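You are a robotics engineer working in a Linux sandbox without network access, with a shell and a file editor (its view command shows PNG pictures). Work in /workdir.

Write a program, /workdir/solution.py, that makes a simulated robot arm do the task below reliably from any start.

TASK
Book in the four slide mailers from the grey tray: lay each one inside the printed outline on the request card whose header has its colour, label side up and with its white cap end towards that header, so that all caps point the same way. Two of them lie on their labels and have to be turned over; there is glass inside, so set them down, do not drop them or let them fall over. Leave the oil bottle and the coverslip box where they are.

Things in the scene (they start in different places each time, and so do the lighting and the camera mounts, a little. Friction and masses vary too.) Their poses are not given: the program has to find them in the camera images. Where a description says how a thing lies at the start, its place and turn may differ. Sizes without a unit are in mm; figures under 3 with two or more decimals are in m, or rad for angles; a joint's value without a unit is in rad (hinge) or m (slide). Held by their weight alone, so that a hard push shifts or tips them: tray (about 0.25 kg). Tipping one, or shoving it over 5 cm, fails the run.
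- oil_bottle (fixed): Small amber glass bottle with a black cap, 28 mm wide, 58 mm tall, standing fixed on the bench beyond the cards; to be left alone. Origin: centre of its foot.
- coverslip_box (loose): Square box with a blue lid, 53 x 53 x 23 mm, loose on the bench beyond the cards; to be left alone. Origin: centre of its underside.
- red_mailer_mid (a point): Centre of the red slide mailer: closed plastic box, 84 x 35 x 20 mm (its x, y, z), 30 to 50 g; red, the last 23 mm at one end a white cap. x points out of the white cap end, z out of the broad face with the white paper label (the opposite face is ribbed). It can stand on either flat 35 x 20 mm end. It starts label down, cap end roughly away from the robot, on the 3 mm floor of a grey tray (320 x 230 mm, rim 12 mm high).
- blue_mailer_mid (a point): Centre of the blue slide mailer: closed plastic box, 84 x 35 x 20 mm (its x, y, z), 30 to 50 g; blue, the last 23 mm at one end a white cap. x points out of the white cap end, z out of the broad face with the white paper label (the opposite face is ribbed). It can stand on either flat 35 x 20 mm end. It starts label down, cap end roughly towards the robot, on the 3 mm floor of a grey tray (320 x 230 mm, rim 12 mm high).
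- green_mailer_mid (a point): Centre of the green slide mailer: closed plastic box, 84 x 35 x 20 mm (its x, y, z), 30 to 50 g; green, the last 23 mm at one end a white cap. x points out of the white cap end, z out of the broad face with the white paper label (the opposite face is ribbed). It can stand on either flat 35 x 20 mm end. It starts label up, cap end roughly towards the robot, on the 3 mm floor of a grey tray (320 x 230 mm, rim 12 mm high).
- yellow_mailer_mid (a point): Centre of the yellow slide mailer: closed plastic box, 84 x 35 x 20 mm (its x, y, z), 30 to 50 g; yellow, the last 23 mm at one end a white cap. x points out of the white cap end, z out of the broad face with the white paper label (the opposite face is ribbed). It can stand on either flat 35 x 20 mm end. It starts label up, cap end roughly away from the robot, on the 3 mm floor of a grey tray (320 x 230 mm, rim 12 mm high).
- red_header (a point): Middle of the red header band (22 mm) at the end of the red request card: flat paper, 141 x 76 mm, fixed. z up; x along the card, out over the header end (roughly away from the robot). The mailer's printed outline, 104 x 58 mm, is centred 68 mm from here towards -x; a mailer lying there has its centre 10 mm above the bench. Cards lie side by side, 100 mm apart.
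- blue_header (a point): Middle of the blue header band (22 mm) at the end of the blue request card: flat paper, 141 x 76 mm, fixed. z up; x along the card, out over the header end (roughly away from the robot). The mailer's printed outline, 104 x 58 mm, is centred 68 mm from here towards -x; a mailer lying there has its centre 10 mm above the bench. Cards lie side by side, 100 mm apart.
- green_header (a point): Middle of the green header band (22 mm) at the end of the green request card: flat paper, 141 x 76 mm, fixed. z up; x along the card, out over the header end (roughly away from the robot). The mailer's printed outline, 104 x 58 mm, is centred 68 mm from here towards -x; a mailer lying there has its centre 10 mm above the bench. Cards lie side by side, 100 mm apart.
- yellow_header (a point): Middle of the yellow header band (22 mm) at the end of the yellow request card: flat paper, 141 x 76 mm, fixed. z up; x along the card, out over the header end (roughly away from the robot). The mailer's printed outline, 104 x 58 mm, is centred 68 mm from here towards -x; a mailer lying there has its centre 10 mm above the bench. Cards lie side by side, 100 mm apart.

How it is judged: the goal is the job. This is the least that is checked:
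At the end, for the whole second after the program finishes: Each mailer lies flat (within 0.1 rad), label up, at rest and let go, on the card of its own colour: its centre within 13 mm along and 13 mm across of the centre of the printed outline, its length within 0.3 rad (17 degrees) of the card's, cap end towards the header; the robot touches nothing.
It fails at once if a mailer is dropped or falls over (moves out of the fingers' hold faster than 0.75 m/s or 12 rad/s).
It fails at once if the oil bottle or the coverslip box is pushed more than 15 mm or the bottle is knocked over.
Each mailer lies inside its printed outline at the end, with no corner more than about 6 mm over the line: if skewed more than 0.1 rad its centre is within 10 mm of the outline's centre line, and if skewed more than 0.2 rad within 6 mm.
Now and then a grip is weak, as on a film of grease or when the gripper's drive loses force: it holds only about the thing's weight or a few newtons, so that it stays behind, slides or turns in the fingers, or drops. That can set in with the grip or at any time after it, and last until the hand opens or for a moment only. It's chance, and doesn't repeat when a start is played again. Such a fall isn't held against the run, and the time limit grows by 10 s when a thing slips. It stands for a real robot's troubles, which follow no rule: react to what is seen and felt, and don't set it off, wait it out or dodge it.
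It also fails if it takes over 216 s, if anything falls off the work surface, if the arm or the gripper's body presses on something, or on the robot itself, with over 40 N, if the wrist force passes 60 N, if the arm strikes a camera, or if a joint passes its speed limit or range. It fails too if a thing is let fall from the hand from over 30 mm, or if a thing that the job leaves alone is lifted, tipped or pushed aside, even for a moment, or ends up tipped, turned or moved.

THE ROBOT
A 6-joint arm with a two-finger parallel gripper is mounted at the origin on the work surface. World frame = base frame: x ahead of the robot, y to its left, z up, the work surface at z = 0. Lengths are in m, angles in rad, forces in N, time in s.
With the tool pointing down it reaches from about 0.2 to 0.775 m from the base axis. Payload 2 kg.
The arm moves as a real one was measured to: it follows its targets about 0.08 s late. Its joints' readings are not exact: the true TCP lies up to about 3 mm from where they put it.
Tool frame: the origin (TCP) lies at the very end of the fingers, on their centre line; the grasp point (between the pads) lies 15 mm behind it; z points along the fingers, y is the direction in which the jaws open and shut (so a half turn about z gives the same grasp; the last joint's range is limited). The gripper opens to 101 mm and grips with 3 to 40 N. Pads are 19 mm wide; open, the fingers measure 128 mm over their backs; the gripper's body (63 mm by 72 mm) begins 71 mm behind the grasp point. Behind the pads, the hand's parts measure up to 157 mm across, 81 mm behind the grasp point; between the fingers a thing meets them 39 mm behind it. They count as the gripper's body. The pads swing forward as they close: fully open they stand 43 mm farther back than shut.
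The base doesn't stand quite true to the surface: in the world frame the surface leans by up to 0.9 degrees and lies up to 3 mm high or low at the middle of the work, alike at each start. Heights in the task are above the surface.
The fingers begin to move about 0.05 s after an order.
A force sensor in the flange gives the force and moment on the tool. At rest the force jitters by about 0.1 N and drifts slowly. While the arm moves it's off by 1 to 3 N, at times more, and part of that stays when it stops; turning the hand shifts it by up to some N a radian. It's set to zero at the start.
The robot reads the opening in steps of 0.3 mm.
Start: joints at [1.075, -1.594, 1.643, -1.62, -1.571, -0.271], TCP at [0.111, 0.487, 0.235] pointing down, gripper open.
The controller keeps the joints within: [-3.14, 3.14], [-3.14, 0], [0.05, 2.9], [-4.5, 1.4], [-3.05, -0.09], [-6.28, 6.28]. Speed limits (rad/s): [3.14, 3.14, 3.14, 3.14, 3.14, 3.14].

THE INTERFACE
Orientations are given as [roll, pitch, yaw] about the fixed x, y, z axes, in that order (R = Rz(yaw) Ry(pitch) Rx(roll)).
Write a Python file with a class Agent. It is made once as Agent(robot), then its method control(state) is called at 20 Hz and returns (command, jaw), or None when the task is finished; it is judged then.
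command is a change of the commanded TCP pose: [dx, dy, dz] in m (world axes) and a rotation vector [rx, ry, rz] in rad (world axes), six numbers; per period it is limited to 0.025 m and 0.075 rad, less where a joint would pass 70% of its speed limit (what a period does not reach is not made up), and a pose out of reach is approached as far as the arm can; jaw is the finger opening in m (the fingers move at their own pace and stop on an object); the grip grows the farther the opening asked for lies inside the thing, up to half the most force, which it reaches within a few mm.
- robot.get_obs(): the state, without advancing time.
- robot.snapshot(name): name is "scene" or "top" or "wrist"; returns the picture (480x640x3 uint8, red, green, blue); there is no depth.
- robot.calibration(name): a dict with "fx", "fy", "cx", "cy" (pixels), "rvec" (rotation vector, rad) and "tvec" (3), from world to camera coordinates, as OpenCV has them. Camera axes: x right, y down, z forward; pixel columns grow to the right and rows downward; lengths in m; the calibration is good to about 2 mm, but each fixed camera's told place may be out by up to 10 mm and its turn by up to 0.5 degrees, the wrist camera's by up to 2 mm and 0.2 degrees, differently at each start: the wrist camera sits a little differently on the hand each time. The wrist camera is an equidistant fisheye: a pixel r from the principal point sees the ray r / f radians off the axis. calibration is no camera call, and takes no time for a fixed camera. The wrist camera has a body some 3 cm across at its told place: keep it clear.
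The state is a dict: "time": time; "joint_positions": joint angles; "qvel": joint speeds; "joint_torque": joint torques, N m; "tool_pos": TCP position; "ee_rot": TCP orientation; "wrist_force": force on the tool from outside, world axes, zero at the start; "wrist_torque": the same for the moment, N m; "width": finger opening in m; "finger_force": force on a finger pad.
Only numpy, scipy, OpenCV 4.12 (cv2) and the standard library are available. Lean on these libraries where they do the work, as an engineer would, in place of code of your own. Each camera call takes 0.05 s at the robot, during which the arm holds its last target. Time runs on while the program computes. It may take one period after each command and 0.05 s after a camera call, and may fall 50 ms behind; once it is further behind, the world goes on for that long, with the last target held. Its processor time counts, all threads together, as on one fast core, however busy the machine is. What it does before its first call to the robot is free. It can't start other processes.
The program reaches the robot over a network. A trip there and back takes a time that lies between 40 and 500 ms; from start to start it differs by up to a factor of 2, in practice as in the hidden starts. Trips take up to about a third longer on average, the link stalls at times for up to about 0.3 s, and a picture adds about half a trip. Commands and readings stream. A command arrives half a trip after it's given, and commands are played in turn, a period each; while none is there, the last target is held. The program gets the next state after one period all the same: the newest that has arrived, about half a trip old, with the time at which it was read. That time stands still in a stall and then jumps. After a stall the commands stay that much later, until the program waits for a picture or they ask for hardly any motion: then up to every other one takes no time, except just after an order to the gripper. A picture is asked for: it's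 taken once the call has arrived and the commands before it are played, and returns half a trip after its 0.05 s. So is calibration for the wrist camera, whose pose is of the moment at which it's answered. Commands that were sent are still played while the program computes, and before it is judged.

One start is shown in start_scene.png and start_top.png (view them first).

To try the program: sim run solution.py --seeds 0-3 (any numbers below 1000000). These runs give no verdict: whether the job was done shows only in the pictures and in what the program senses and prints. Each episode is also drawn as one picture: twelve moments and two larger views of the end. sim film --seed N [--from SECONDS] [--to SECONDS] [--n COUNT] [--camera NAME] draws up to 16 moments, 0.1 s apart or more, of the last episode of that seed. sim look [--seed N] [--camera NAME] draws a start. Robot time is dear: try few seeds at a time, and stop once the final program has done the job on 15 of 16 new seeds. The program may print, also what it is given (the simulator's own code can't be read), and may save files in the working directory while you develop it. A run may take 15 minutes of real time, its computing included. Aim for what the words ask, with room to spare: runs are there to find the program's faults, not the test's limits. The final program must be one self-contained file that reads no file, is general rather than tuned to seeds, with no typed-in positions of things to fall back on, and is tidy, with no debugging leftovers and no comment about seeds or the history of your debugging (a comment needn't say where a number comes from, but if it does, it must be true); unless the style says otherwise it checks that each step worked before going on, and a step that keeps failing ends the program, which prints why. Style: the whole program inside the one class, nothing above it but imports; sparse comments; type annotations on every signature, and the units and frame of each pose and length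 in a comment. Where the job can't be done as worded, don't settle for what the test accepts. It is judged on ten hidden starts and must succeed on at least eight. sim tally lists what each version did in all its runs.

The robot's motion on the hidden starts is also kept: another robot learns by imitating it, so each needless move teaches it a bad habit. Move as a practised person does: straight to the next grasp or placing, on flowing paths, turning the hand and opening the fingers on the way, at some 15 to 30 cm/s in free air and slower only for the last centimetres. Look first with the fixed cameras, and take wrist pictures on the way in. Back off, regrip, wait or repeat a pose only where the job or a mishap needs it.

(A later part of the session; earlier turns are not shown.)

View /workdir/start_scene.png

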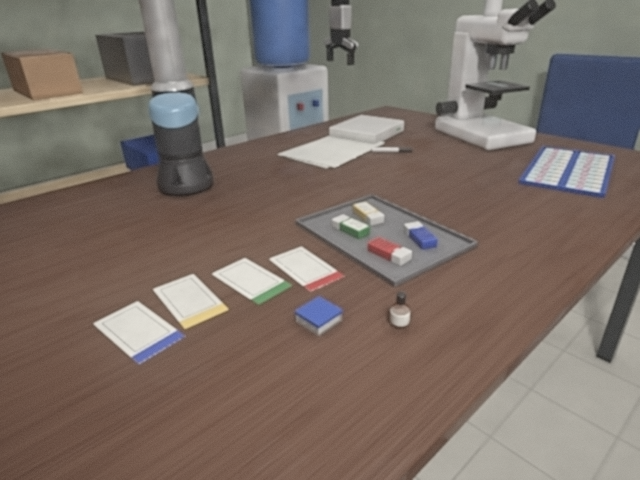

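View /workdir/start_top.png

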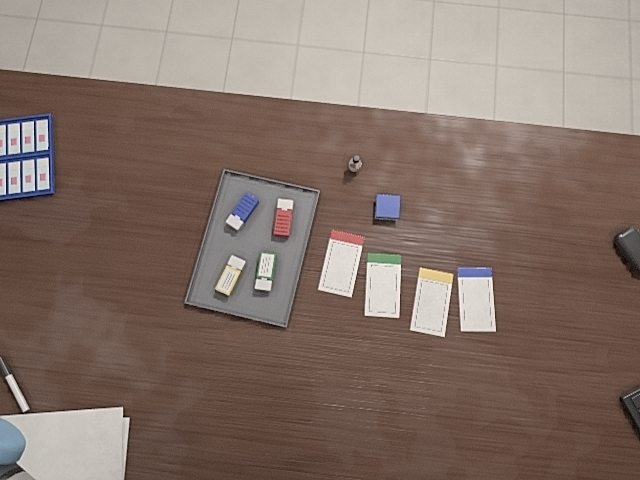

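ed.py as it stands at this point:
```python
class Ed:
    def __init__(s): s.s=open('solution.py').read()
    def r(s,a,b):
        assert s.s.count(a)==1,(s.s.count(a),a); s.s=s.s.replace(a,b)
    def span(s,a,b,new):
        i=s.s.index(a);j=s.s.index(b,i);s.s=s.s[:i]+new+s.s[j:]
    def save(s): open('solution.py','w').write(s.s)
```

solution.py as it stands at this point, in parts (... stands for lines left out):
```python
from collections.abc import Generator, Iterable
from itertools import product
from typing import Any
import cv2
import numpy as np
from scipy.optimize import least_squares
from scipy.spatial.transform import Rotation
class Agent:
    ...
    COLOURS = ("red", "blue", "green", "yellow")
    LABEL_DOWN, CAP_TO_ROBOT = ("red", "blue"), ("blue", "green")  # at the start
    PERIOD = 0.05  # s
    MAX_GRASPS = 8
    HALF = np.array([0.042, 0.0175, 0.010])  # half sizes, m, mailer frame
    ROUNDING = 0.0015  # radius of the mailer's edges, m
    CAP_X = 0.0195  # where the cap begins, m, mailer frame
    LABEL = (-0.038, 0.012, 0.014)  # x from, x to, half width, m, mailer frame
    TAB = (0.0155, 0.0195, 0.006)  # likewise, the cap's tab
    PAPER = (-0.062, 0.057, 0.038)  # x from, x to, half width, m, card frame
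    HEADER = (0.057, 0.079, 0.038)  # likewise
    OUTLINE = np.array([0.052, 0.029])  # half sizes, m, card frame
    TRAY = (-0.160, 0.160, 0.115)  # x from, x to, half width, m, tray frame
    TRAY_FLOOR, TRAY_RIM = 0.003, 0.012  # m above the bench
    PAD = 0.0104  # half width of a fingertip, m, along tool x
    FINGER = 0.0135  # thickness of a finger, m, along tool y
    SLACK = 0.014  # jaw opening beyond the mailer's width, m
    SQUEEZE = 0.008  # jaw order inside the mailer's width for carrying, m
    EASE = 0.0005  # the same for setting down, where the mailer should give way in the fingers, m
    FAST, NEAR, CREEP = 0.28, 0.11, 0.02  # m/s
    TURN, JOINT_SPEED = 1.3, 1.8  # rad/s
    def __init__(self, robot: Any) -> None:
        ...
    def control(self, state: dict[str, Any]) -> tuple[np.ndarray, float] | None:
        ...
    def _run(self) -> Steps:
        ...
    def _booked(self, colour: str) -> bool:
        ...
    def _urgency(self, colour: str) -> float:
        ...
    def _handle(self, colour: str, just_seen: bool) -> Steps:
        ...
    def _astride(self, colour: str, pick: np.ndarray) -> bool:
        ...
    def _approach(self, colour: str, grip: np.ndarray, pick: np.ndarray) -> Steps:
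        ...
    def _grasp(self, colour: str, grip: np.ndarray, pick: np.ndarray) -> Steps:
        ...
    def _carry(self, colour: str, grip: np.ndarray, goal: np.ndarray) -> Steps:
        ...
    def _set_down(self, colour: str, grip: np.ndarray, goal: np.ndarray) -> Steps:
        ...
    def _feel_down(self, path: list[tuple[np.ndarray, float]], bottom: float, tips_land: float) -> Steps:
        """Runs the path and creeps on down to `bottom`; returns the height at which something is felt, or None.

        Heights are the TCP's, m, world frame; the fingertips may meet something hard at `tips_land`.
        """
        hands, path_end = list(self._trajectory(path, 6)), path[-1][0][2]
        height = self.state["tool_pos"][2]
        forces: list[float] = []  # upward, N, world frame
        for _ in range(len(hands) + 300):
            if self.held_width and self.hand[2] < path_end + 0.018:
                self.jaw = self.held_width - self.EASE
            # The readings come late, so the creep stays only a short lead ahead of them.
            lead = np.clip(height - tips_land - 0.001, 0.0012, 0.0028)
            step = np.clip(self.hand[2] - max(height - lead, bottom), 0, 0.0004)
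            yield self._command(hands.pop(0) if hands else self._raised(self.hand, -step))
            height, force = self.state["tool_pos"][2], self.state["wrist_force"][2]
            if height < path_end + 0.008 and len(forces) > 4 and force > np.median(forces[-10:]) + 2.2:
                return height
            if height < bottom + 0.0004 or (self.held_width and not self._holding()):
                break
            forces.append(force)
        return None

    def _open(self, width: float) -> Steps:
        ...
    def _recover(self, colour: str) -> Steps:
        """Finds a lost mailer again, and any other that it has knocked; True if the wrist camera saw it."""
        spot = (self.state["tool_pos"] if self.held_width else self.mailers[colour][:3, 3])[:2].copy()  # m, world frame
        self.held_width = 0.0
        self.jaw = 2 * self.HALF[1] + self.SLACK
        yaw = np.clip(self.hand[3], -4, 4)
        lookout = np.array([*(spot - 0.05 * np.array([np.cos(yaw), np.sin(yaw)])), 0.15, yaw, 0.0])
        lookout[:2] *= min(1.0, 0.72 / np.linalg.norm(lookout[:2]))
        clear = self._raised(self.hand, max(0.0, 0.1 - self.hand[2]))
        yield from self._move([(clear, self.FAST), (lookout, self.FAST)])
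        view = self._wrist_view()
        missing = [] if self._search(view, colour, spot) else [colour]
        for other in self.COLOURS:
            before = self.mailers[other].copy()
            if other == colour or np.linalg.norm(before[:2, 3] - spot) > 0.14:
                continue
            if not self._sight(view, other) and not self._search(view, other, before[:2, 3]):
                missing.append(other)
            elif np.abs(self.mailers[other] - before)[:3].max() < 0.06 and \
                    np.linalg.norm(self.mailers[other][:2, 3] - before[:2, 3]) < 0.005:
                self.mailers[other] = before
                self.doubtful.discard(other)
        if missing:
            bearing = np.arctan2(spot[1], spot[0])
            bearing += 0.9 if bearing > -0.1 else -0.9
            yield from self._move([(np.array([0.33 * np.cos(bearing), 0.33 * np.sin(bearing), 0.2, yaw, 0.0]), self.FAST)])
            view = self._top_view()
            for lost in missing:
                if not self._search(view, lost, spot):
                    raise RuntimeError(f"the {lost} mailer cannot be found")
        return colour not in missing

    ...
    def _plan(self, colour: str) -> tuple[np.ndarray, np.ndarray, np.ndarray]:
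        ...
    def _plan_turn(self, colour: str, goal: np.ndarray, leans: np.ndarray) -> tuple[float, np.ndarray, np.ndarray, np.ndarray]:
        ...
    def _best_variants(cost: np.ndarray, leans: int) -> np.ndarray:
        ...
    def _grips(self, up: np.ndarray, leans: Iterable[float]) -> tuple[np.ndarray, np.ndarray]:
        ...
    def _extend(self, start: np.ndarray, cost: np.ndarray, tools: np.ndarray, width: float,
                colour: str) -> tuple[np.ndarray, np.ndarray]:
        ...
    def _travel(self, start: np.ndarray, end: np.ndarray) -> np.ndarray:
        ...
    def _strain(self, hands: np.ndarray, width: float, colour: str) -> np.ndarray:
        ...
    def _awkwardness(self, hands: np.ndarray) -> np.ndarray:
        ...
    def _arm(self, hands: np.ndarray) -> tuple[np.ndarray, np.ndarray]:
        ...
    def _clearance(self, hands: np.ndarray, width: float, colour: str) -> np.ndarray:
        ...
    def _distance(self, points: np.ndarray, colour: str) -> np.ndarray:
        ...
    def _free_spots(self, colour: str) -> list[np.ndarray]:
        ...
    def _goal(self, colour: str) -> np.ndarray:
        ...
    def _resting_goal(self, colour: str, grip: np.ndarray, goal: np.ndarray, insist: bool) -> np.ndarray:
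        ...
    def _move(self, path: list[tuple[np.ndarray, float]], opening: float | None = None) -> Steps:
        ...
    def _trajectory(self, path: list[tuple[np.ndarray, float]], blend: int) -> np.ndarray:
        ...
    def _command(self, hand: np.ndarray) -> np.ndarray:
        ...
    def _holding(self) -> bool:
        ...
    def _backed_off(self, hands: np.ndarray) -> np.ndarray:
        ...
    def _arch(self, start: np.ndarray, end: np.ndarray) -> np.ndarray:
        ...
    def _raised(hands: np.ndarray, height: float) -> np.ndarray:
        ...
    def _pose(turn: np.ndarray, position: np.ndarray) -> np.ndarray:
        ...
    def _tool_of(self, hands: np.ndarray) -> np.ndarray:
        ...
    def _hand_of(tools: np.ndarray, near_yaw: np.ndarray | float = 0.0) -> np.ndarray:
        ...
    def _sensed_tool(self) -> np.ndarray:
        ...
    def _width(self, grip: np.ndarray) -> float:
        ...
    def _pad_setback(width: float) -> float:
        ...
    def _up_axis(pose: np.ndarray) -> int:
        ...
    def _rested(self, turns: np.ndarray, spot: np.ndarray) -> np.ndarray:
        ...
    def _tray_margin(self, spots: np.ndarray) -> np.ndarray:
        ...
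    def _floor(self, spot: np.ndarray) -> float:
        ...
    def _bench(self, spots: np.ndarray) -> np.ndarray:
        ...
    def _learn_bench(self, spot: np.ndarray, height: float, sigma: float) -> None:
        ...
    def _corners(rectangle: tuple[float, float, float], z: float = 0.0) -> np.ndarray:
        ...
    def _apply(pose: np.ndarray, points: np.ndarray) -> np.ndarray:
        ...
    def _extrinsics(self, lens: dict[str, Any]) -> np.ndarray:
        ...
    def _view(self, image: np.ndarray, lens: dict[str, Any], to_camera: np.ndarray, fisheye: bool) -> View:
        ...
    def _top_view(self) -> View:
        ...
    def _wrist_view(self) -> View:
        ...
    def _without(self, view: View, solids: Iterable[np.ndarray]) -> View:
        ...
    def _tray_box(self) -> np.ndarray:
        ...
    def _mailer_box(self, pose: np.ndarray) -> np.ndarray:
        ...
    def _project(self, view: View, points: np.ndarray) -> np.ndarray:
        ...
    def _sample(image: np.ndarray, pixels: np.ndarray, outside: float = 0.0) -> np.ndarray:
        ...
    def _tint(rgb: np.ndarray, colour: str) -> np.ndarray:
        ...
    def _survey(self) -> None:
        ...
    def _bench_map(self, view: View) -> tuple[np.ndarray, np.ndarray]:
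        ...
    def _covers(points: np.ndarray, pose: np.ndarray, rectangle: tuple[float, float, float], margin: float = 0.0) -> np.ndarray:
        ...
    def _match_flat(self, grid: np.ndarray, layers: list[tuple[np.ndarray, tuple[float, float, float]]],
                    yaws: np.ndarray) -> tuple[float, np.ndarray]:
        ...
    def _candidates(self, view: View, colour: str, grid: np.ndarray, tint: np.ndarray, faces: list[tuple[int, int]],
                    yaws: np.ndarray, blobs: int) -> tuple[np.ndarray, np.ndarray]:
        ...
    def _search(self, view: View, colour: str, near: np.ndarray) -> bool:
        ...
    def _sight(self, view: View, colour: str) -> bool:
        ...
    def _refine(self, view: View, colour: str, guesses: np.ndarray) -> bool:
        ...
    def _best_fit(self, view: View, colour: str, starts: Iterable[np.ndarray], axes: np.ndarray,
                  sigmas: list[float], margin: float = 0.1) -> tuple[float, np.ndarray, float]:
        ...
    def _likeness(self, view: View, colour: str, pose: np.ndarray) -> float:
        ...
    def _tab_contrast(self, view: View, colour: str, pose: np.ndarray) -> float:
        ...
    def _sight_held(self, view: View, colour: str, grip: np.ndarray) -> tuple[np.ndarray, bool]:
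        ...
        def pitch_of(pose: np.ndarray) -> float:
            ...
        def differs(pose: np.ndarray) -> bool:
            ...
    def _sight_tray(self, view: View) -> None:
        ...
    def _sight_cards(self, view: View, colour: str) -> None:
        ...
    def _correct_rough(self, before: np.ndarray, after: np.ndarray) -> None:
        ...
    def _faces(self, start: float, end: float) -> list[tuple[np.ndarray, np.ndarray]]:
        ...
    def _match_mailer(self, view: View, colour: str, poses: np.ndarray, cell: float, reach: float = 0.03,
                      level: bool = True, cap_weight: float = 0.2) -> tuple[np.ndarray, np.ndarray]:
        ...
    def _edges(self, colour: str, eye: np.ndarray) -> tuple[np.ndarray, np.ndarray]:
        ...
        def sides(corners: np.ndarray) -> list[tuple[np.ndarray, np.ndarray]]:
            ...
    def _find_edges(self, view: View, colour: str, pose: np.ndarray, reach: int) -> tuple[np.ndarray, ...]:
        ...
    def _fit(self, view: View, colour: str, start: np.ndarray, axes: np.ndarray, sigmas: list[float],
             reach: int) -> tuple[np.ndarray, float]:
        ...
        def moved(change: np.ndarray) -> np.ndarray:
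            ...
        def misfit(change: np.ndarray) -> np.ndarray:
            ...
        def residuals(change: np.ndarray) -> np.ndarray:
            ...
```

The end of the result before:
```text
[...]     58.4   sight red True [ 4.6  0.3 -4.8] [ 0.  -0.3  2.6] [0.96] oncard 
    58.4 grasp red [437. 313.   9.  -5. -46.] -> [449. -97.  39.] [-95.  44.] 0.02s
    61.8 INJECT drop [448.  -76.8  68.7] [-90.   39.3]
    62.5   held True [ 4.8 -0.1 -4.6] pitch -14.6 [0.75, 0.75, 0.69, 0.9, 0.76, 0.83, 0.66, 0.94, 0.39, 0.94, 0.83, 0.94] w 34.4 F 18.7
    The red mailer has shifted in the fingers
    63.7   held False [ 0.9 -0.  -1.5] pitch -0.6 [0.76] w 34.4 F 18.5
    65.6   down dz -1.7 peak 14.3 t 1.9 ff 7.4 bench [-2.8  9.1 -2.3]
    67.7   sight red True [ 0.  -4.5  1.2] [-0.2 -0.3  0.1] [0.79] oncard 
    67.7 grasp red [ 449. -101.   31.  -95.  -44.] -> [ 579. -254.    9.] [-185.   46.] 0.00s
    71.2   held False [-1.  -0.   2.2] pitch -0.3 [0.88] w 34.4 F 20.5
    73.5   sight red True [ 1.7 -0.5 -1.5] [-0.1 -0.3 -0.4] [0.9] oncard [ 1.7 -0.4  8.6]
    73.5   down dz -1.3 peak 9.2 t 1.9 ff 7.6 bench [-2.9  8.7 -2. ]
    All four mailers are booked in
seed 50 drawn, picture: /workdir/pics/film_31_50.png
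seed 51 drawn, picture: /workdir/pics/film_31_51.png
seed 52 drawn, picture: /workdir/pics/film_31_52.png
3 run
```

```bash
cd /workdir; python3 - <<'E'
from ed import Ed
e=Ed()
e.r('''            if height < path_end + 0.008 and len(forces) > 4 and force > np.median(forces[-10:]) + 2.2:
                return height
''','''            if height < path_end + 0.008 and len(forces) > 4:
                if force > min(np.median(forces[-10:]) + 2.2, np.median(forces[:5]) + 6):
                    return height
''')
e.r("0.001, 0.0012, 0.0028)","0.001, 0.0016, 0.0028)")
e.r("before[:2, 3]) < 0.005:","before[:2, 3]) < 0.009:")
e.save()
E
awk 'length>120{print FILENAME":"FNR": "length}' solution.py; sed -n 1,345p solution.py
```

```bash
cd /workdir; sed -n 640,900p solution.py
```

```text
solution.py:305: 123
solution.py:331: 127
solution.py:390: 127
solution.py:468: 126
solution.py:505: 122
solution.py:716: 121
solution.py:720: 128
solution.py:737: 124
solution.py:759: 128
solution.py:798: 123
solution.py:805: 126
solution.py:812: 123
solution.py:828: 123
solution.py:845: 124
solution.py:913: 124
solution.py:1007: 121
solution.py:1031: 121
from collections.abc import Generator, Iterable
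from itertools import product
from typing import Any

import cv2
import numpy as np
from scipy.optimize import least_squares
from scipy.spatial.transform import Rotation


class Agent:
    """Books four slide mailers onto their cards; one lying label down is stood on end and regripped.

    Lengths are in m, angles in rad, forces in N. Unless a comment says otherwise:
    - a pose is a 4x4 transform from a thing's frame to the world (base) frame;
    - a hand is [x, y, z, yaw, tilt] of the TCP in the world frame, with the jaw axis level,
      yaw not wrapped, and a positive tilt lowering the wrist camera;
    - a grip is the tool's 4x4 pose in the mailer's frame (x out of the cap, z out of the label);
    - a card's frame lies at the centre of its outline, x towards the header.
    """

    Steps = Generator[np.ndarray, None, Any]
    View = dict[str, Any]

    COLOURS = ("red", "blue", "green", "yellow")
    LABEL_DOWN, CAP_TO_ROBOT = ("red", "blue"), ("blue", "green")  # at the start
    PERIOD = 0.05  # s
    MAX_GRASPS = 8

    HALF = np.array([0.042, 0.0175, 0.010])  # half sizes, m, mailer frame
    ROUNDING = 0.0015  # radius of the mailer's edges, m
    CAP_X = 0.0195  # where the cap begins, m, mailer frame
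    LABEL = (-0.038, 0.012, 0.014)  # x from, x to, half width, m, mailer frame
    TAB = (0.0155, 0.0195, 0.006)  # likewise, the cap's tab
    PAPER = (-0.062, 0.057, 0.038)  # x from, x to, half width, m, card frame
    HEADER = (0.057, 0.079, 0.038)  # likewise
    OUTLINE = np.array([0.052, 0.029])  # half sizes, m, card frame
    TRAY = (-0.160, 0.160, 0.115)  # x from, x to, half width, m, tray frame
    TRAY_FLOOR, TRAY_RIM = 0.003, 0.012  # m above the bench

    PAD = 0.0104  # half width of a fingertip, m, along tool x
    FINGER = 0.0135  # thickness of a finger, m, along tool y
    SLACK = 0.014  # jaw opening beyond the mailer's width, m
    SQUEEZE = 0.008  # jaw order inside the mailer's width for carrying, m
    EASE = 0.0005  # the same for setting down, where the mailer should give way in the fingers, m

    FAST, NEAR, CREEP = 0.28, 0.11, 0.02  # m/s
    TURN, JOINT_SPEED = 1.3, 1.8  # rad/s

    def __init__(self, robot: Any) -> None:
        cv2.setNumThreads(1)
        self.robot = robot
        self.state = robot.get_obs()
        self.target = self._sensed_tool()  # the commanded TCP pose
        self.hand = self._hand_of(self.target)
        self.jaw = float(self.state["width"])  # m
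        self.held_width = 0.0  # m; zero while the hand is empty
        self.top_lens = robot.calibration("top")
        self.wrist_lens = robot.calibration("wrist")
        self.mount = self._extrinsics(self.wrist_lens) @ self.target  # tool frame to camera frame
        self.mailers: dict[str, np.ndarray] = {}  # poses
        self.cards: dict[str, np.ndarray] = {}  # poses
        self.tray = np.eye(4)  # pose
        self.doubtful: set[str] = set()  # mailers whose pose is not well known
        self.lookalikes: dict[str, np.ndarray] = {}  # where each colour shows outside the tray, on the bench map
        self.rough: list[np.ndarray] = []  # poses known only from the top camera
        self.top_offset = np.zeros(2)  # correction to the top camera's x, y, m, world frame
        self.bench_info = np.diag(1 / np.array([0.003, 0.008, 0.008]) ** 2)
        self.bench_sum = np.zeros(3)
        self.script = self._run()

    def control(self, state: dict[str, Any]) -> tuple[np.ndarray, float] | None:
        self.state = state
        try:
            command = next(self.script, None)
        except RuntimeError as reason:
            print(f"Stopping: {reason}")
            return None
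        return None if command is None else (command, self.jaw)

    # ---- The job ----

    def _run(self) -> Steps:
        self._survey()
        grasps = dict.fromkeys(self.COLOURS, 0)
        refound = None
        while todo := [c for c in self.COLOURS if not self._booked(c)]:
            colour = min(todo, key=self._urgency)
            grasps[colour] += 1
            if grasps[colour] > self.MAX_GRASPS:
                raise RuntimeError(f"the {colour} mailer is not on its card after {self.MAX_GRASPS} tries")
            trouble = yield from self._handle(colour, just_seen=colour == refound)
            refound = None
            if trouble:
                print(f"The {colour} mailer {trouble}; looking for it")
                refound = colour if (yield from self._recover(colour)) else None
        yield from self._move([(self._backed_off(self.hand), self.FAST)])
        print("All four mailers are booked in")

    def _booked(self, colour: str) -> bool:
        """Whether the mailer lies flat, label up, cap to the header and inside its outline."""
        on_card = np.linalg.inv(self.cards[colour]) @ self.mailers[colour]
        corners = self._apply(on_card, self._corners((-self.HALF[0], self.HALF[0], self.HALF[1])))  # m, card frame
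        turn = Rotation.from_matrix(on_card[:3, :3]).as_rotvec()
        return bool(np.all(np.abs(corners[:, :2]) < self.OUTLINE + 0.001) and np.all(np.abs(turn) < 0.08))

    def _urgency(self, colour: str) -> float:
        """Standing mailers come first, hemmed-in ones last; otherwise label up first, then the nearest."""
        pose = self.mailers[colour]
        grips, _ = self._grips(pose[2, :3], [0.0])
        room = self._clearance(self._hand_of(pose @ grips), self._width(grips[0]), colour).max()
        distance = np.linalg.norm(pose[:2, 3] - self.hand[:2])
        return -9.0 if self._up_axis(pose) == 0 else distance - pose[2, 2] + 4 * (room < 0)

    def _handle(self, colour: str, just_seen: bool) -> Steps:
        """One grasp and one setting down; returns what went wrong, or None."""
        grip, pick, _ = self._plan(colour)
        yield from self._approach(colour, grip, pick)
        view = self._wrist_view()
        if not self._sight(view, colour):
            if not just_seen:
                return "is not where it was expected"
            self.doubtful.add(colour)
        self._sight_tray(view)
        self._sight_cards(view, colour)
        if self._booked(colour):
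            return None
        grip, pick, goal = self._plan(colour)
        if np.abs(pick - self.hand)[3:].max() > 0.6 and not self._astride(colour, pick):
            yield from self._approach(colour, grip, pick)
        if not (yield from self._grasp(colour, grip, pick)):
            return "was not gripped"
        carried = yield from self._carry(colour, grip, goal)
        if carried is None or not (yield from self._set_down(colour, *carried)):
            return "slipped out of the fingers"
        width, self.held_width = self.held_width, 0.0
        self.jaw = width + self.SLACK
        for _ in range(3):
            yield np.zeros(6)
        # A standing mailer is looked at anyway, just before it is gripped again.
        in_place = self._up_axis(self.mailers[colour]) == 0 or self._sight(self._wrist_view(), colour)
        yield from self._open(width)
        return None if in_place else "does not lie where it was put"

    def _astride(self, colour: str, pick: np.ndarray) -> bool:
        """Whether the open fingers already stand on either side of the mailer, as `pick` needs them."""
        offset = (np.linalg.inv(self.target) @ self.mailers[colour])[:3, 3]  # m, tool frame
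        return bool(abs(pick[3] - self.hand[3]) < 0.15 and abs(offset[1]) < 0.006 and np.linalg.norm(offset) < 0.04)

    def _approach(self, colour: str, grip: np.ndarray, pick: np.ndarray) -> Steps:
        opening = self._width(grip) + self.SLACK
        standing = self._up_axis(self.mailers[colour]) == 0
        if standing and self._astride(colour, pick):
            over = (self.hand + pick) / 2
            over[2] = max(self.hand[2], pick[2]) + 0.014
            yield from self._move([(over, self.FAST), (pick, self.FAST)])
            return
        any_standing = any(self._up_axis(pose) == 0 for pose in self.mailers.values())
        path = [self._backed_off(pick)]
        if self.hand[2] < (0.1 if any_standing else 0.045):
            path.insert(0, self._backed_off(self.hand))
        if any_standing:
            for hand in path:
                hand[2] = max(hand[2], 0.115)
        if len(path) == 2:
            path.insert(1, self._arch(*path))
        yield from self._move([(hand, self.FAST) for hand in path], opening)

    def _grasp(self, colour: str, grip: np.ndarray, pick: np.ndarray) -> Steps:
        error = np.abs(pick - self.hand)
        if self._astride(colour, pick):
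            if error[:3].max() > 0.002 or error[3:].max() > 0.03:
                yield from self._move([(pick, self.NEAR)])
        elif colour in self.doubtful and self._up_axis(self.mailers[colour]) != 0:
            over = self._raised(pick, self._mailer_box(self.mailers[colour])[:, 2].max() + 0.003 - pick[2])
            if (yield from self._feel_down([(over, self.NEAR)], pick[2], over[2])) is not None:
                return False
        else:
            above = pick.copy()
            above[:3] += 0.55 * (self._backed_off(pick) - pick)[:3]
            if self._up_axis(self.mailers[colour]) == 0:
                above[2] = 0.1
            yield from self._move([(above, self.NEAR), (pick, self.NEAR)])
        width = self._width(grip)
        for attempt in range(2):
            self.jaw = width - self.SQUEEZE
            stalled: set[float] = set()  # times of the readings with the fingers on the mailer, s
            for _ in range(40):
                yield np.zeros(6)
                if self.state["width"] < width - 0.005:
                    return False
                if self.state["width"] < width + 0.002:
                    stalled.add(self.state["time"])
                    if self.state["finger_force"] > 10 or len(stalled) > 4:
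                        break
            else:
                return False
            if self.state["finger_force"] > 3 or attempt:
                break
            print(f"The grip on the {colour} mailer feels weak; gripping again")
            yield from self._open(width)
        self.held_width = width
        self.doubtful.discard(colour)
        return True

    def _carry(self, colour: str, grip: np.ndarray, goal: np.ndarray) -> Steps:
        """Brings the mailer over `goal` and sees how it sits; returns (grip, goal), or None if it is lost."""
        grip = grip.copy()
        slid = (np.linalg.inv(self.mailers[colour]) @ self.target)[:3, 3] - grip[:3, 3]  # m, mailer frame
        grip[:3, 3] += slid - grip[:3, 1] * (slid @ grip[:3, 1])
        to_card = goal[2, 2] > 0.9
        path = [self._raised(self.hand, 0.032 if self._up_axis(self.mailers[colour]) == 0 else 0.052)]
        for slips in range(3):
            hover = self._raised(self._hand_of(goal @ grip, self.hand[3]), 0.036 if self._up_axis(goal) == 0 else 0.048)
            path += [self._arch(path[0], hover), hover] if path else [hover]
            if not (yield from self._move([(hand, self.FAST) for hand in path])):
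                return None
            view = self._wrist_view()
            grip, slipped = self._sight_held(view, colour, grip)
            if not self._holding():
                return None
            self._sight_cards(view, colour)
            if to_card:
                goal = self._goal(colour)
            if not slipped:
                break
            print(f"The {colour} mailer has shifted in the fingers")
            goal = self._resting_goal(colour, grip, goal, insist=slips == 0)
            to_card, path = to_card and goal[2, 2] > 0.9, []
        return grip, self._rested(goal[:3, :3], goal[:2, 3])

    def _set_down(self, colour: str, grip: np.ndarray, goal: np.ndarray) -> Steps:
        """Lowers the mailer in an eased grip until the bench is felt; False if it is lost on the way."""
        place = self._hand_of(goal @ grip, self.hand[3])
        tips_land = self._floor(goal[:2, 3]) + self.PAD * abs(np.sin(place[4])) \
            - self._pad_setback(self.held_width) * np.cos(place[4])  # TCP height, m, world frame
        path = [(self._raised(place, 0.02), self.NEAR), (self._raised(place, 0.004), self.NEAR), (place, self.CREEP)]
        # A weak grip gives way before the bench can be felt, so the descent also ends a little past it.
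        touch = yield from self._feel_down(path, place[2] - 0.008, tips_land)
        if not self._holding():
            return False
        if touch is not None and abs(touch - place[2]) < 0.005:
            self._learn_bench(goal[:2, 3], self._bench(goal[:2, 3]) + touch - place[2], 0.002)
        self.mailers[colour] = self._rested(goal[:3, :3], goal[:2, 3])
        return True

    def _feel_down(self, path: list[tuple[np.ndarray, float]], bottom: float, tips_land: float) -> Steps:
        """Runs the path and creeps on down to `bottom`; returns the height at which something is felt, or None.

        Heights are the TCP's, m, world frame; the fingertips may meet something hard at `tips_land`.
        """
        hands, path_end = list(self._trajectory(path, 6)), path[-1][0][2]
        height = self.state["tool_pos"][2]
        forces: list[float] = []  # upward, N, world frame
        for _ in range(len(hands) + 300):
            if self.held_width and self.hand[2] < path_end + 0.018:
                self.jaw = self.held_width - self.EASE
            # The readings come late, so the creep stays only a short lead ahead of them.
            lead = np.clip(height - tips_land - 0.001, 0.0016, 0.0028)
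            step = np.clip(self.hand[2] - max(height - lead, bottom), 0, 0.0004)
            yield self._command(hands.pop(0) if hands else self._raised(self.hand, -step))
            height, force = self.state["tool_pos"][2], self.state["wrist_force"][2]
            if height < path_end + 0.008 and len(forces) > 4:
                if force > min(np.median(forces[-10:]) + 2.2, np.median(forces[:5]) + 6):
                    return height
            if height < bottom + 0.0004 or (self.held_width and not self._holding()):
                break
            forces.append(force)
        return None

    def _open(self, width: float) -> Steps:
        """Waits until the fingers are clear of a mailer `width` m across."""
        self.jaw = width + self.SLACK
        for _ in range(40):
            if self.state["width"] > width + 0.001:
                return
            yield np.zeros(6)
        raise RuntimeError("the fingers do not open")

    def _recover(self, colour: str) -> Steps:
        """Finds a lost mailer again, and any other that it has knocked; True if the wrist camera saw it."""
        spot = (self.state["tool_pos"] if self.held_width else self.mailers[colour][:3, 3])[:2].copy()  # m, world frame
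        self.held_width = 0.0
        self.jaw = 2 * self.HALF[1] + self.SLACK
        yaw = np.clip(self.hand[3], -4, 4)
        lookout = np.array([*(spot - 0.05 * np.array([np.cos(yaw), np.sin(yaw)])), 0.15, yaw, 0.0])
        lookout[:2] *= min(1.0, 0.72 / np.linalg.norm(lookout[:2]))
        clear = self._raised(self.hand, max(0.0, 0.1 - self.hand[2]))
        yield from self._move([(clear, self.FAST), (lookout, self.FAST)])
        view = self._wrist_view()
        missing = [] if self._search(view, colour, spot) else [colour]
        for other in self.COLOURS:
            before = self.mailers[other].copy()
            if other == colour or np.linalg.norm(before[:2, 3] - spot) > 0.14:
                continue
            if not self._sight(view, other) and not self._search(view, other, before[:2, 3]):
                missing.append(other)
            elif np.abs(self.mailers[other] - before)[:3].max() < 0.06 and \
                    np.linalg.norm(self.mailers[other][:2, 3] - before[:2, 3]) < 0.009:
                self.mailers[other] = before
                self.doubtful.discard(other)
        if missing:
            bearing = np.arctan2(spot[1], spot[0])
            bearing += 0.9 if bearing > -0.1 else -0.9
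            yield from self._move([(np.array([0.33 * np.cos(bearing), 0.33 * np.sin(bearing), 0.2, yaw, 0.0]), self.FAST)])
            view = self._top_view()
            for lost in missing:
                if not self._search(view, lost, spot):
                    raise RuntimeError(f"the {lost} mailer cannot be found")
        return colour not in missing

    # ---- Planning ----

    def _plan(self, colour: str) -> tuple[np.ndarray, np.ndarray, np.ndarray]:
        """The next grip, the hand that takes it, and the pose in which the mailer is to be set down."""
        pose, goal = self.mailers[colour], self._goal(colour)
        leans = np.radians([25, 32, 39, 46, 58])
        standing = self._up_axis(pose) == 0
        if standing or pose[2, 2] > 0.7:
            grips, cost = self._grips(np.eye(3)[2], np.sign(pose[2, 0]) * leans if standing else [0.0])
            picks, cost = self._extend(self.hand, cost, pose @ grips, self._width(grips[0]), colour)
            _, cost = self._extend(picks, cost, goal @ grips, self._width(grips[0]), colour)
            best = int(np.argmin(cost))
            plan = (cost[best], grips[best], picks[best], goal)
        else:
            plan = min((self._plan_turn(colour, goal, end * leans) for end in (1, -1)), key=lambda p: p[0])
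        if plan[0] > 60:
            raise RuntimeError(f"there is no room to grip and place the {colour} mailer")
        return plan[1:]

    def _plan_turn(self, colour: str, goal: np.ndarray, leans: np.ndarray) -> tuple[float, np.ndarray, np.ndarray, np.ndarray]:
        """The best way to stand the mailer up, judged together with the way on from there to `goal`."""
        pose, end = self.mailers[colour], np.sign(leans[0])
        first, cost = self._grips(pose[2, :3], leans)
        width = self._width(first[0])
        picks, cost = self._extend(self.hand, cost, pose @ first, width, colour)
        keep = self._best_variants(cost, len(leans))
        first, picks, cost = first[keep], picks[keep], cost[keep]
        second, final_cost = self._grips(np.eye(3)[2], leans)
        final_cost += self._strain(self._hand_of(goal @ second), self._width(second[0]), colour)
        keep = self._best_variants(final_cost, len(leans))
        second, final_cost = second[keep], final_cost[keep]

        headings = np.arctan2(goal[1, 0], goal[0, 0]) + np.arange(12) * np.pi / 6
        turns = Rotation.from_euler("ZY", [[h, -end * np.pi / 2] for h in headings]).as_matrix()
```

```text
        return {**view, "hidden": hidden}

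    def _tray_box(self) -> np.ndarray:
        return self._apply(self.tray, np.vstack([self._corners(self.TRAY, z) for z in (0.0, self.TRAY_RIM)]) * 1.02)

    def _mailer_box(self, pose: np.ndarray) -> np.ndarray:
        return self._apply(pose, (self.HALF + 0.001) * np.array(list(product((1, -1), repeat=3))))

    def _project(self, view: View, points: np.ndarray) -> np.ndarray:
        """Pixels of world points (m)."""
        rays, lens = self._apply(view["to_camera"], points), view["lens"]
        if view["fisheye"]:
            off_axis = np.hypot(rays[..., 0], rays[..., 1]) + 1e-9
            scale = np.arctan2(off_axis, rays[..., 2]) / off_axis
        else:
            scale = 1 / rays[..., 2]
        return rays[..., :2] * scale[..., None] * [lens["fx"], lens["fy"]] + [lens["cx"], lens["cy"]]

    @staticmethod
    def _sample(image: np.ndarray, pixels: np.ndarray, outside: float = 0.0) -> np.ndarray:
        return cv2.remap(image, pixels.astype(np.float32), None, cv2.INTER_LINEAR, borderValue=outside)

    @staticmethod
    def _tint(rgb: np.ndarray, colour: str) -> np.ndarray:
        """How strongly each pixel shows the colour, from 0 to about 1."""
        r, g, b = np.moveaxis(rgb, -1, 0)
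        light = 0.75 * (r + g + b) + 90
        if colour == "white":
            return np.minimum(np.minimum(r, g), b) / 200
        if colour == "grey":
            strength = 1 - 10 * (r - b) / light
        elif colour == "red":
            strength = 6 * (np.minimum(r - g - 3 * (g - b), np.minimum(r - g, r - b)) / light - 0.02)
        elif colour == "blue":
            strength = 9 * ((b - np.maximum(r, g) - 0.8 * np.abs(g - r)) / light - 0.012)
        elif colour == "green":
            strength = 11 * ((g - np.maximum(r, b)) / light - 0.004)
        else:
            strength = 12 * ((np.minimum(r, g) - b - 0.7 * np.abs(r - g)) / light - 0.012)
        return np.clip(strength, 0, 1)

    # ---- Finding things ----

    def _survey(self) -> None:
        view = self._top_view()
        grid, bench = self._bench_map(view)
        white, grey = self._tint(bench, "white"), self._tint(bench, "grey")
        for colour in self.COLOURS:
            layers = [(self._tint(bench, colour), self.HEADER), (white, self.PAPER)]
            score, self.cards[colour] = self._match_flat(grid, layers, np.linspace(-0.45, 0.45, 7))
            if score < 0.04:
                raise RuntimeError(f"the {colour} card cannot be found")
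            grey[self._covers(grid, self.cards[colour], self.PAPER)] = 0
        score, tray = self._match_flat(grid, [(grey, self.TRAY)], np.arange(-np.pi / 2, np.pi / 2, 0.15))
        if score < 0.1:
            raise RuntimeError("the tray cannot be found")
        flat = [0.01, 0.01, 0.0005, 0.001, 0.001, 0.2]
        self.tray = self._fit(view, "grey", tray, np.eye(3), flat, 9)[0]
        beside_tray = self._without(view, [self._tray_box()])
        for colour, card in self.cards.items():
            self.cards[colour] = self._fit(beside_tray, "white", card, np.eye(3), flat, 5)[0]
        outside = self._tray_margin(grid[..., :2]) > 0
        for colour in self.COLOURS:
            tint = self._tint(bench, colour)
            fixed = (cv2.blur(tint, (3, 3)) > 0.25) & outside
            self.lookalikes[colour] = cv2.dilate(fixed.astype(np.uint8), np.ones((9, 9), np.uint8)) > 0
            face = (0, 180 * (colour in self.LABEL_DOWN))
            yaws = 180 * (colour in self.CAP_TO_ROBOT) + np.arange(-80, 81, 8)
            scores, poses = self._candidates(view, colour, grid, tint * ~outside, [face], yaws, 1)
            if not len(scores) or scores[0] < 0.5:
                raise RuntimeError(f"the {colour} mailer cannot be found in the tray")
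            self.mailers[colour] = poses[0]
        self.rough = [self.tray, *self.cards.values(), *self.mailers.values()]

    def _bench_map(self, view: View) -> tuple[np.ndarray, np.ndarray]:
        """A 4 mm grid of world points over the working area, and the picture laid onto it."""
        grid = np.stack(np.meshgrid(np.arange(0.12, 0.9, 0.004), np.arange(-0.56, 0.56, 0.004), [0.0]), axis=-1)[:, :, 0]
        return grid, self._sample(cv2.blur(view["image"], (3, 3)), self._project(view, grid))

    @staticmethod
    def _covers(points: np.ndarray, pose: np.ndarray, rectangle: tuple[float, float, float], margin: float = 0.0) -> np.ndarray:
        x, y = np.moveaxis((points[..., :2] - pose[:2, 3]) @ pose[:2, :2], -1, 0)
        return (x > rectangle[0] - margin) & (x < rectangle[1] + margin) & (np.abs(y) < rectangle[2] + margin)

    def _match_flat(self, grid: np.ndarray, layers: list[tuple[np.ndarray, tuple[float, float, float]]],
                    yaws: np.ndarray) -> tuple[float, np.ndarray]:
        """Score and pose of a flat thing whose rectangles each stand out in their layer of the bench map."""
        cell = grid[0, 1, 0] - grid[0, 0, 0]  # m
        reach = int(max(np.hypot(max(-r[0], r[1]), r[2]) for _, r in layers) / cell) + 4
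        best = (-np.inf, np.eye(4))
        for yaw in yaws:
            turn, score = Rotation.from_euler("z", yaw).as_matrix(), 1.0
            for layer, rectangle in layers:
                shape = np.zeros((2 * reach + 1,) * 2, np.float32)
                outline = (self._corners(rectangle) @ turn.T)[:, :2] / cell + reach
                cv2.fillConvexPoly(shape, (outline * 16).round().astype(np.int32), 1.0, shift=4)
                ring = cv2.dilate(shape, np.ones((7, 7), np.uint8)) - shape
                contrast = cv2.filter2D(layer, -1, shape / shape.sum() - ring / ring.sum(), borderType=cv2.BORDER_REPLICATE)
                score = score * np.maximum(contrast, 0)
            _, peak, _, (column, row) = cv2.minMaxLoc(score)
            if peak > best[0]:
                best = (peak, self._pose(turn, grid[row, column]))
        return best

    def _candidates(self, view: View, colour: str, grid: np.ndarray, tint: np.ndarray, faces: list[tuple[int, int]],
                    yaws: np.ndarray, blobs: int) -> tuple[np.ndarray, np.ndarray]:
        """Scores and poses, best first, of a mailer on each of `faces` at the strongest blobs of the bench map.

        `faces` are pairs of pitch and roll; they and `yaws` are in degrees, world frame.
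        """
        tint = cv2.GaussianBlur(tint, (0, 0), 4)
        found = []
        for _ in range(blobs):
            _, peak, _, (column, row) = cv2.minMaxLoc(tint)
            if peak < 0.01:
                break
            cv2.circle(tint, (column, row), 16, 0.0, -1)
            for face in faces:
                turns = Rotation.from_euler("ZYX", [(yaw, *face) for yaw in yaws], degrees=True)
                scores, poses = self._match_mailer(view, colour, self._rested(turns.as_matrix(), grid[row, column, :2]), 0.0025)
                found.append((scores[0], poses[0]))
        found.sort(key=lambda match: -match[0])
        return np.array([score for score, _ in found]), np.array([pose for _, pose in found])

    def _search(self, view: View, colour: str, near: np.ndarray) -> bool:
        """Finds a mailer, however it rests, around `near` (x, y, m, world frame)."""
        grid, bench = self._bench_map(view)
        closeness = 1 - np.linalg.norm(grid[..., :2] - near, axis=-1) / (0.3 if view["fisheye"] else 0.9)
        tint = self._tint(bench, colour) * ~self.lookalikes[colour] * np.maximum(closeness, 0).astype(np.float32)
        faces = [(0, 0), (0, 180), (0, 90), (0, -90), (90, 0), (-90, 0)]
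        scores, poses = self._candidates(view, colour, grid, tint, faces, np.arange(0, 360, 12), 2)
        if not len(scores) or scores[0] < 0.6:
            return False
        if view["fisheye"]:
            return self._refine(view, colour, poses[:3])
        self.mailers[colour] = poses[0]
        return True

    def _sight(self, view: View, colour: str) -> bool:
        """Measures a resting mailer in a wrist picture."""
        before = self.mailers[colour]
        distance = np.linalg.norm(before[:3, 3] - view["eye"])
        view = self._without(view, [self._mailer_box(pose) for pose in self.mailers.values()
                                    if np.linalg.norm(pose[:3, 3] - view["eye"]) < distance - 0.03])
        if self._astride(colour, self.hand):
            pose, support = self._fit(view, colour, before, np.eye(3), [0.002, 0.002, 0.002, 0.008, 0.008, 0.03], 8)
            if support > 0.65 and self._tab_contrast(view, colour, pose) > 0.1:
                self.mailers[colour] = pose
                return True
        turns = Rotation.from_euler("z", [0.0, -0.15, 0.15]).as_matrix() @ before[:3, :3]
        _, poses = self._match_mailer(view, colour, self._pose(turns, before[:3, 3]), 0.002)
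        if not self._refine(view, colour, poses[:1]):
            return False
        self._correct_rough(before, self.mailers[colour])
        return True

    def _refine(self, view: View, colour: str, guesses: np.ndarray) -> bool:
        """Fits each guess, in all four ways in which the coloured part can fill its space, and keeps the best."""
        flips = self._pose(np.array([np.diag(d) for d in ((1, 1, 1), (1, -1, -1), (-1, -1, 1), (-1, 1, -1))]), np.zeros(3))
        flips[2:, 0, 3] = self.CAP_X - self.HALF[0]
        starts = []
        for guess in guesses:
            axis = self._up_axis(guess)
            levelling = Rotation.align_vectors([0, 0, 1], guess[:3, axis] * np.sign(guess[2, axis]))[0].as_matrix()
            starts += list(self._rested(levelling @ guess[:3, :3], guess[:2, 3]) @ flips[:4 if axis else 2])
        evidence, pose, support = self._best_fit(view, colour, starts, np.eye(3), [0.02, 0.02, 0.003, 0.008, 0.008, 0.3], 0.2)
        waist = self._apply(pose, np.array(list(product(np.linspace(-1, 1, 9), (-1, 0, 1), (-1, 1)))) * self.HALF)
        waist[:, 2] = self._floor(pose[:2, 3]) + 0.008  # m, world frame
        if support < 0.85 and self._distance(waist, colour).min() < 0.005:
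            # It may be leaning on the rim or on another mailer.
            tilts = Rotation.from_rotvec([[0, 0, 0], [0.3, 0, 0], [-0.3, 0, 0], [0, 0.2, 0], [0, -0.2, 0]]).as_matrix()
            tilted = [start @ self._pose(tilt, np.zeros(3)) for start in (pose, starts[0]) for tilt in tilts]
            better, leaning, held = self._best_fit(view, colour, tilted, np.eye(3), [0.02, 0.02, 0.01, 0.3, 0.3, 0.3], 0.0)
            if better > evidence - 0.1 and held > support + 0.1 and np.abs(leaning[2, :3]).max() < 0.994:
                pose, support = leaning, held
        axis = self._up_axis(pose)
        if support < 0.55:
            return False
        self.mailers[colour] = pose
        if support < 0.7 or abs(pose[2, axis]) < 0.994:
            self.doubtful.add(colour)
        lift = pose[2, 3] - self.HALF[axis] - self._floor(pose[:2, 3])  # m above the expected floor
        if abs(pose[2, axis]) > 0.999 and support > 0.8 and abs(lift) < 0.007:
            self._learn_bench(pose[:2, 3], self._bench(pose[:2, 3]) + lift, 0.002)
        return True

    def _best_fit(self, view: View, colour: str, starts: Iterable[np.ndarray], axes: np.ndarray,
                  sigmas: list[float], margin: float = 0.1) -> tuple[float, np.ndarray, float]:
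        """Evidence, pose and support of the fit that explains the picture best; others must beat the first by `margin`."""
        fits = []
        for start in starts:
            pose, support = self._fit(view, colour, start, axes, sigmas, 9)
            points, normals, found, clear, kinds, _ = self._find_edges(view, colour, pose, 3)
            misfit = np.sum((self._project(view, self._apply(pose, points)) - found) * normals, axis=1)
            cap = ((clear & (np.abs(misfit) < 1.5))[kinds == "cap"].sum() + 2) / ((kinds == "cap").sum() + 5)
            tab, likeness = self._tab_contrast(view, colour, pose), self._likeness(view, colour, pose)
            fits.append((support + 0.6 * cap + tab + 2 * likeness + margin * (not fits), pose, support))
            if len(fits) == 1 and min(support, likeness) > 0.85 and tab > 0.25:
                break
        return max(fits, key=lambda fit: fit[0])

    def _likeness(self, view: View, colour: str, pose: np.ndarray) -> float:
        return float(self._match_mailer(view, colour, pose[None], 0.0015, reach=0.0, cap_weight=0.0)[0][0])

    def _tab_contrast(self, view: View, colour: str, pose: np.ndarray) -> float:
        """How clearly the cap's tab notches the coloured part where `pose` puts it, from 0 to 0.5; 0.15 if out of sight."""
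        eye = self._apply(np.linalg.inv(pose), view["eye"])
        spots = [[(x, y, np.sign(eye[2]) * self.HALF[2]) for y in (-0.011, 0.011, -0.002, 0.002)]
                 for x in (0.016, 0.017, 0.018)]  # beside the tab and on it, m, mailer frame
        pixels = self._project(view, self._apply(pose, np.array(spots)))
        if abs(eye[2]) < 0.45 * np.linalg.norm(eye) or self._sample(view["hidden"], pixels, 1.0).any():
            return 0.15
        tint = self._tint(self._sample(view["image"], pixels), colour)
        return float(np.clip(0.7 * (1 - tint[:, 2:].mean() / (tint[:, :2].mean() + 0.05)) * (tint.max() > 0.1), 0, 0.5))

    def _sight_held(self, view: View, colour: str, grip: np.ndarray) -> tuple[np.ndarray, bool]:
        """The grip as the wrist camera sees it, and whether the mailer has slipped."""
        axes, expected = self.target[:3, :3], self.target @ np.linalg.inv(grip)
        sigmas = [0.01, 0.003, 0.01, 0.005, 0.2, 0.005]

        def pitch_of(pose: np.ndarray) -> float:
            return float(Rotation.from_matrix(pose[:3, :3] @ expected[:3, :3].T).as_rotvec() @ axes[:, 1])

        def differs(pose: np.ndarray) -> bool:
            shift = axes @ ((pose - expected)[:3, 3] @ axes * [1, 0, 1])  # m, world frame
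            ray = expected[:3, 3] - view["eye"]
            across = np.linalg.norm(np.cross(shift, ray)) / np.linalg.norm(ray)  # depth is the less certain part
            return bool(abs(pitch_of(pose)) > 0.13 or across > 0.003 or np.linalg.norm(shift) > 0.009)

        pose, support = self._fit(view, colour, expected, axes, sigmas, 9)
        if support < 0.45 or differs(pose) or self._likeness(view, colour, pose) < 0.68:
            margin = 0.25 if differs(pose) else 0.6
            pad = np.array([0, 0, -0.012])  # m, tool frame
            turns = Rotation.from_euler("y", np.arange(-1.8, 1.81, 0.12)).as_matrix()
            poses = self.target @ self._pose(turns, pad - turns @ pad) @ np.linalg.inv(grip)
            guesses = self._match_mailer(view, colour, poses, 0.002, level=False)[1]
            _, pose, support = self._best_fit(view, colour, [expected, *guesses[:10]], axes, sigmas, margin)
        centre = self._apply(np.linalg.inv(self.target), pose[:3, 3])  # m, tool frame
        slipped = support > 0.6 and differs(pose)
        if slipped:
            turn = Rotation.from_euler("y", pitch_of(pose)).as_matrix() @ grip[:3, :3].T
            grip = np.linalg.inv(self._pose(turn, centre * [1, 0, 1]))
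        elif support > 0.75:
            # The jaws centre the mailer, so any offset across them is the camera's.
            self.mount = self.mount @ self._pose(np.eye(3), [0, np.clip(centre[1], -0.002, 0.002), 0])
        self.mailers[colour] = self.target @ np.linalg.inv(grip)
        return grip, slipped

    def _sight_tray(self, view: View) -> None:
        before = self.tray
        if any(pose is before for pose in self.rough):
            start = before.copy()
            start[2, 3] = self._bench(before[:2, 3])
            tray, support = self._fit(view, "grey", start, np.eye(3), [0.005, 0.005, 0.001, 0.003, 0.003, 0.01], 12)
            if support > 0.6:
                self.tray = tray
                self._correct_rough(before, tray)

    def _sight_cards(self, view: View, colour: str) -> None:
        """Measures the card of this colour if the hand is over it, and any unmeasured card in plain view."""
        view = self._without(view, [self._tray_box(), *map(self._mailer_box, self.mailers.values())])
```

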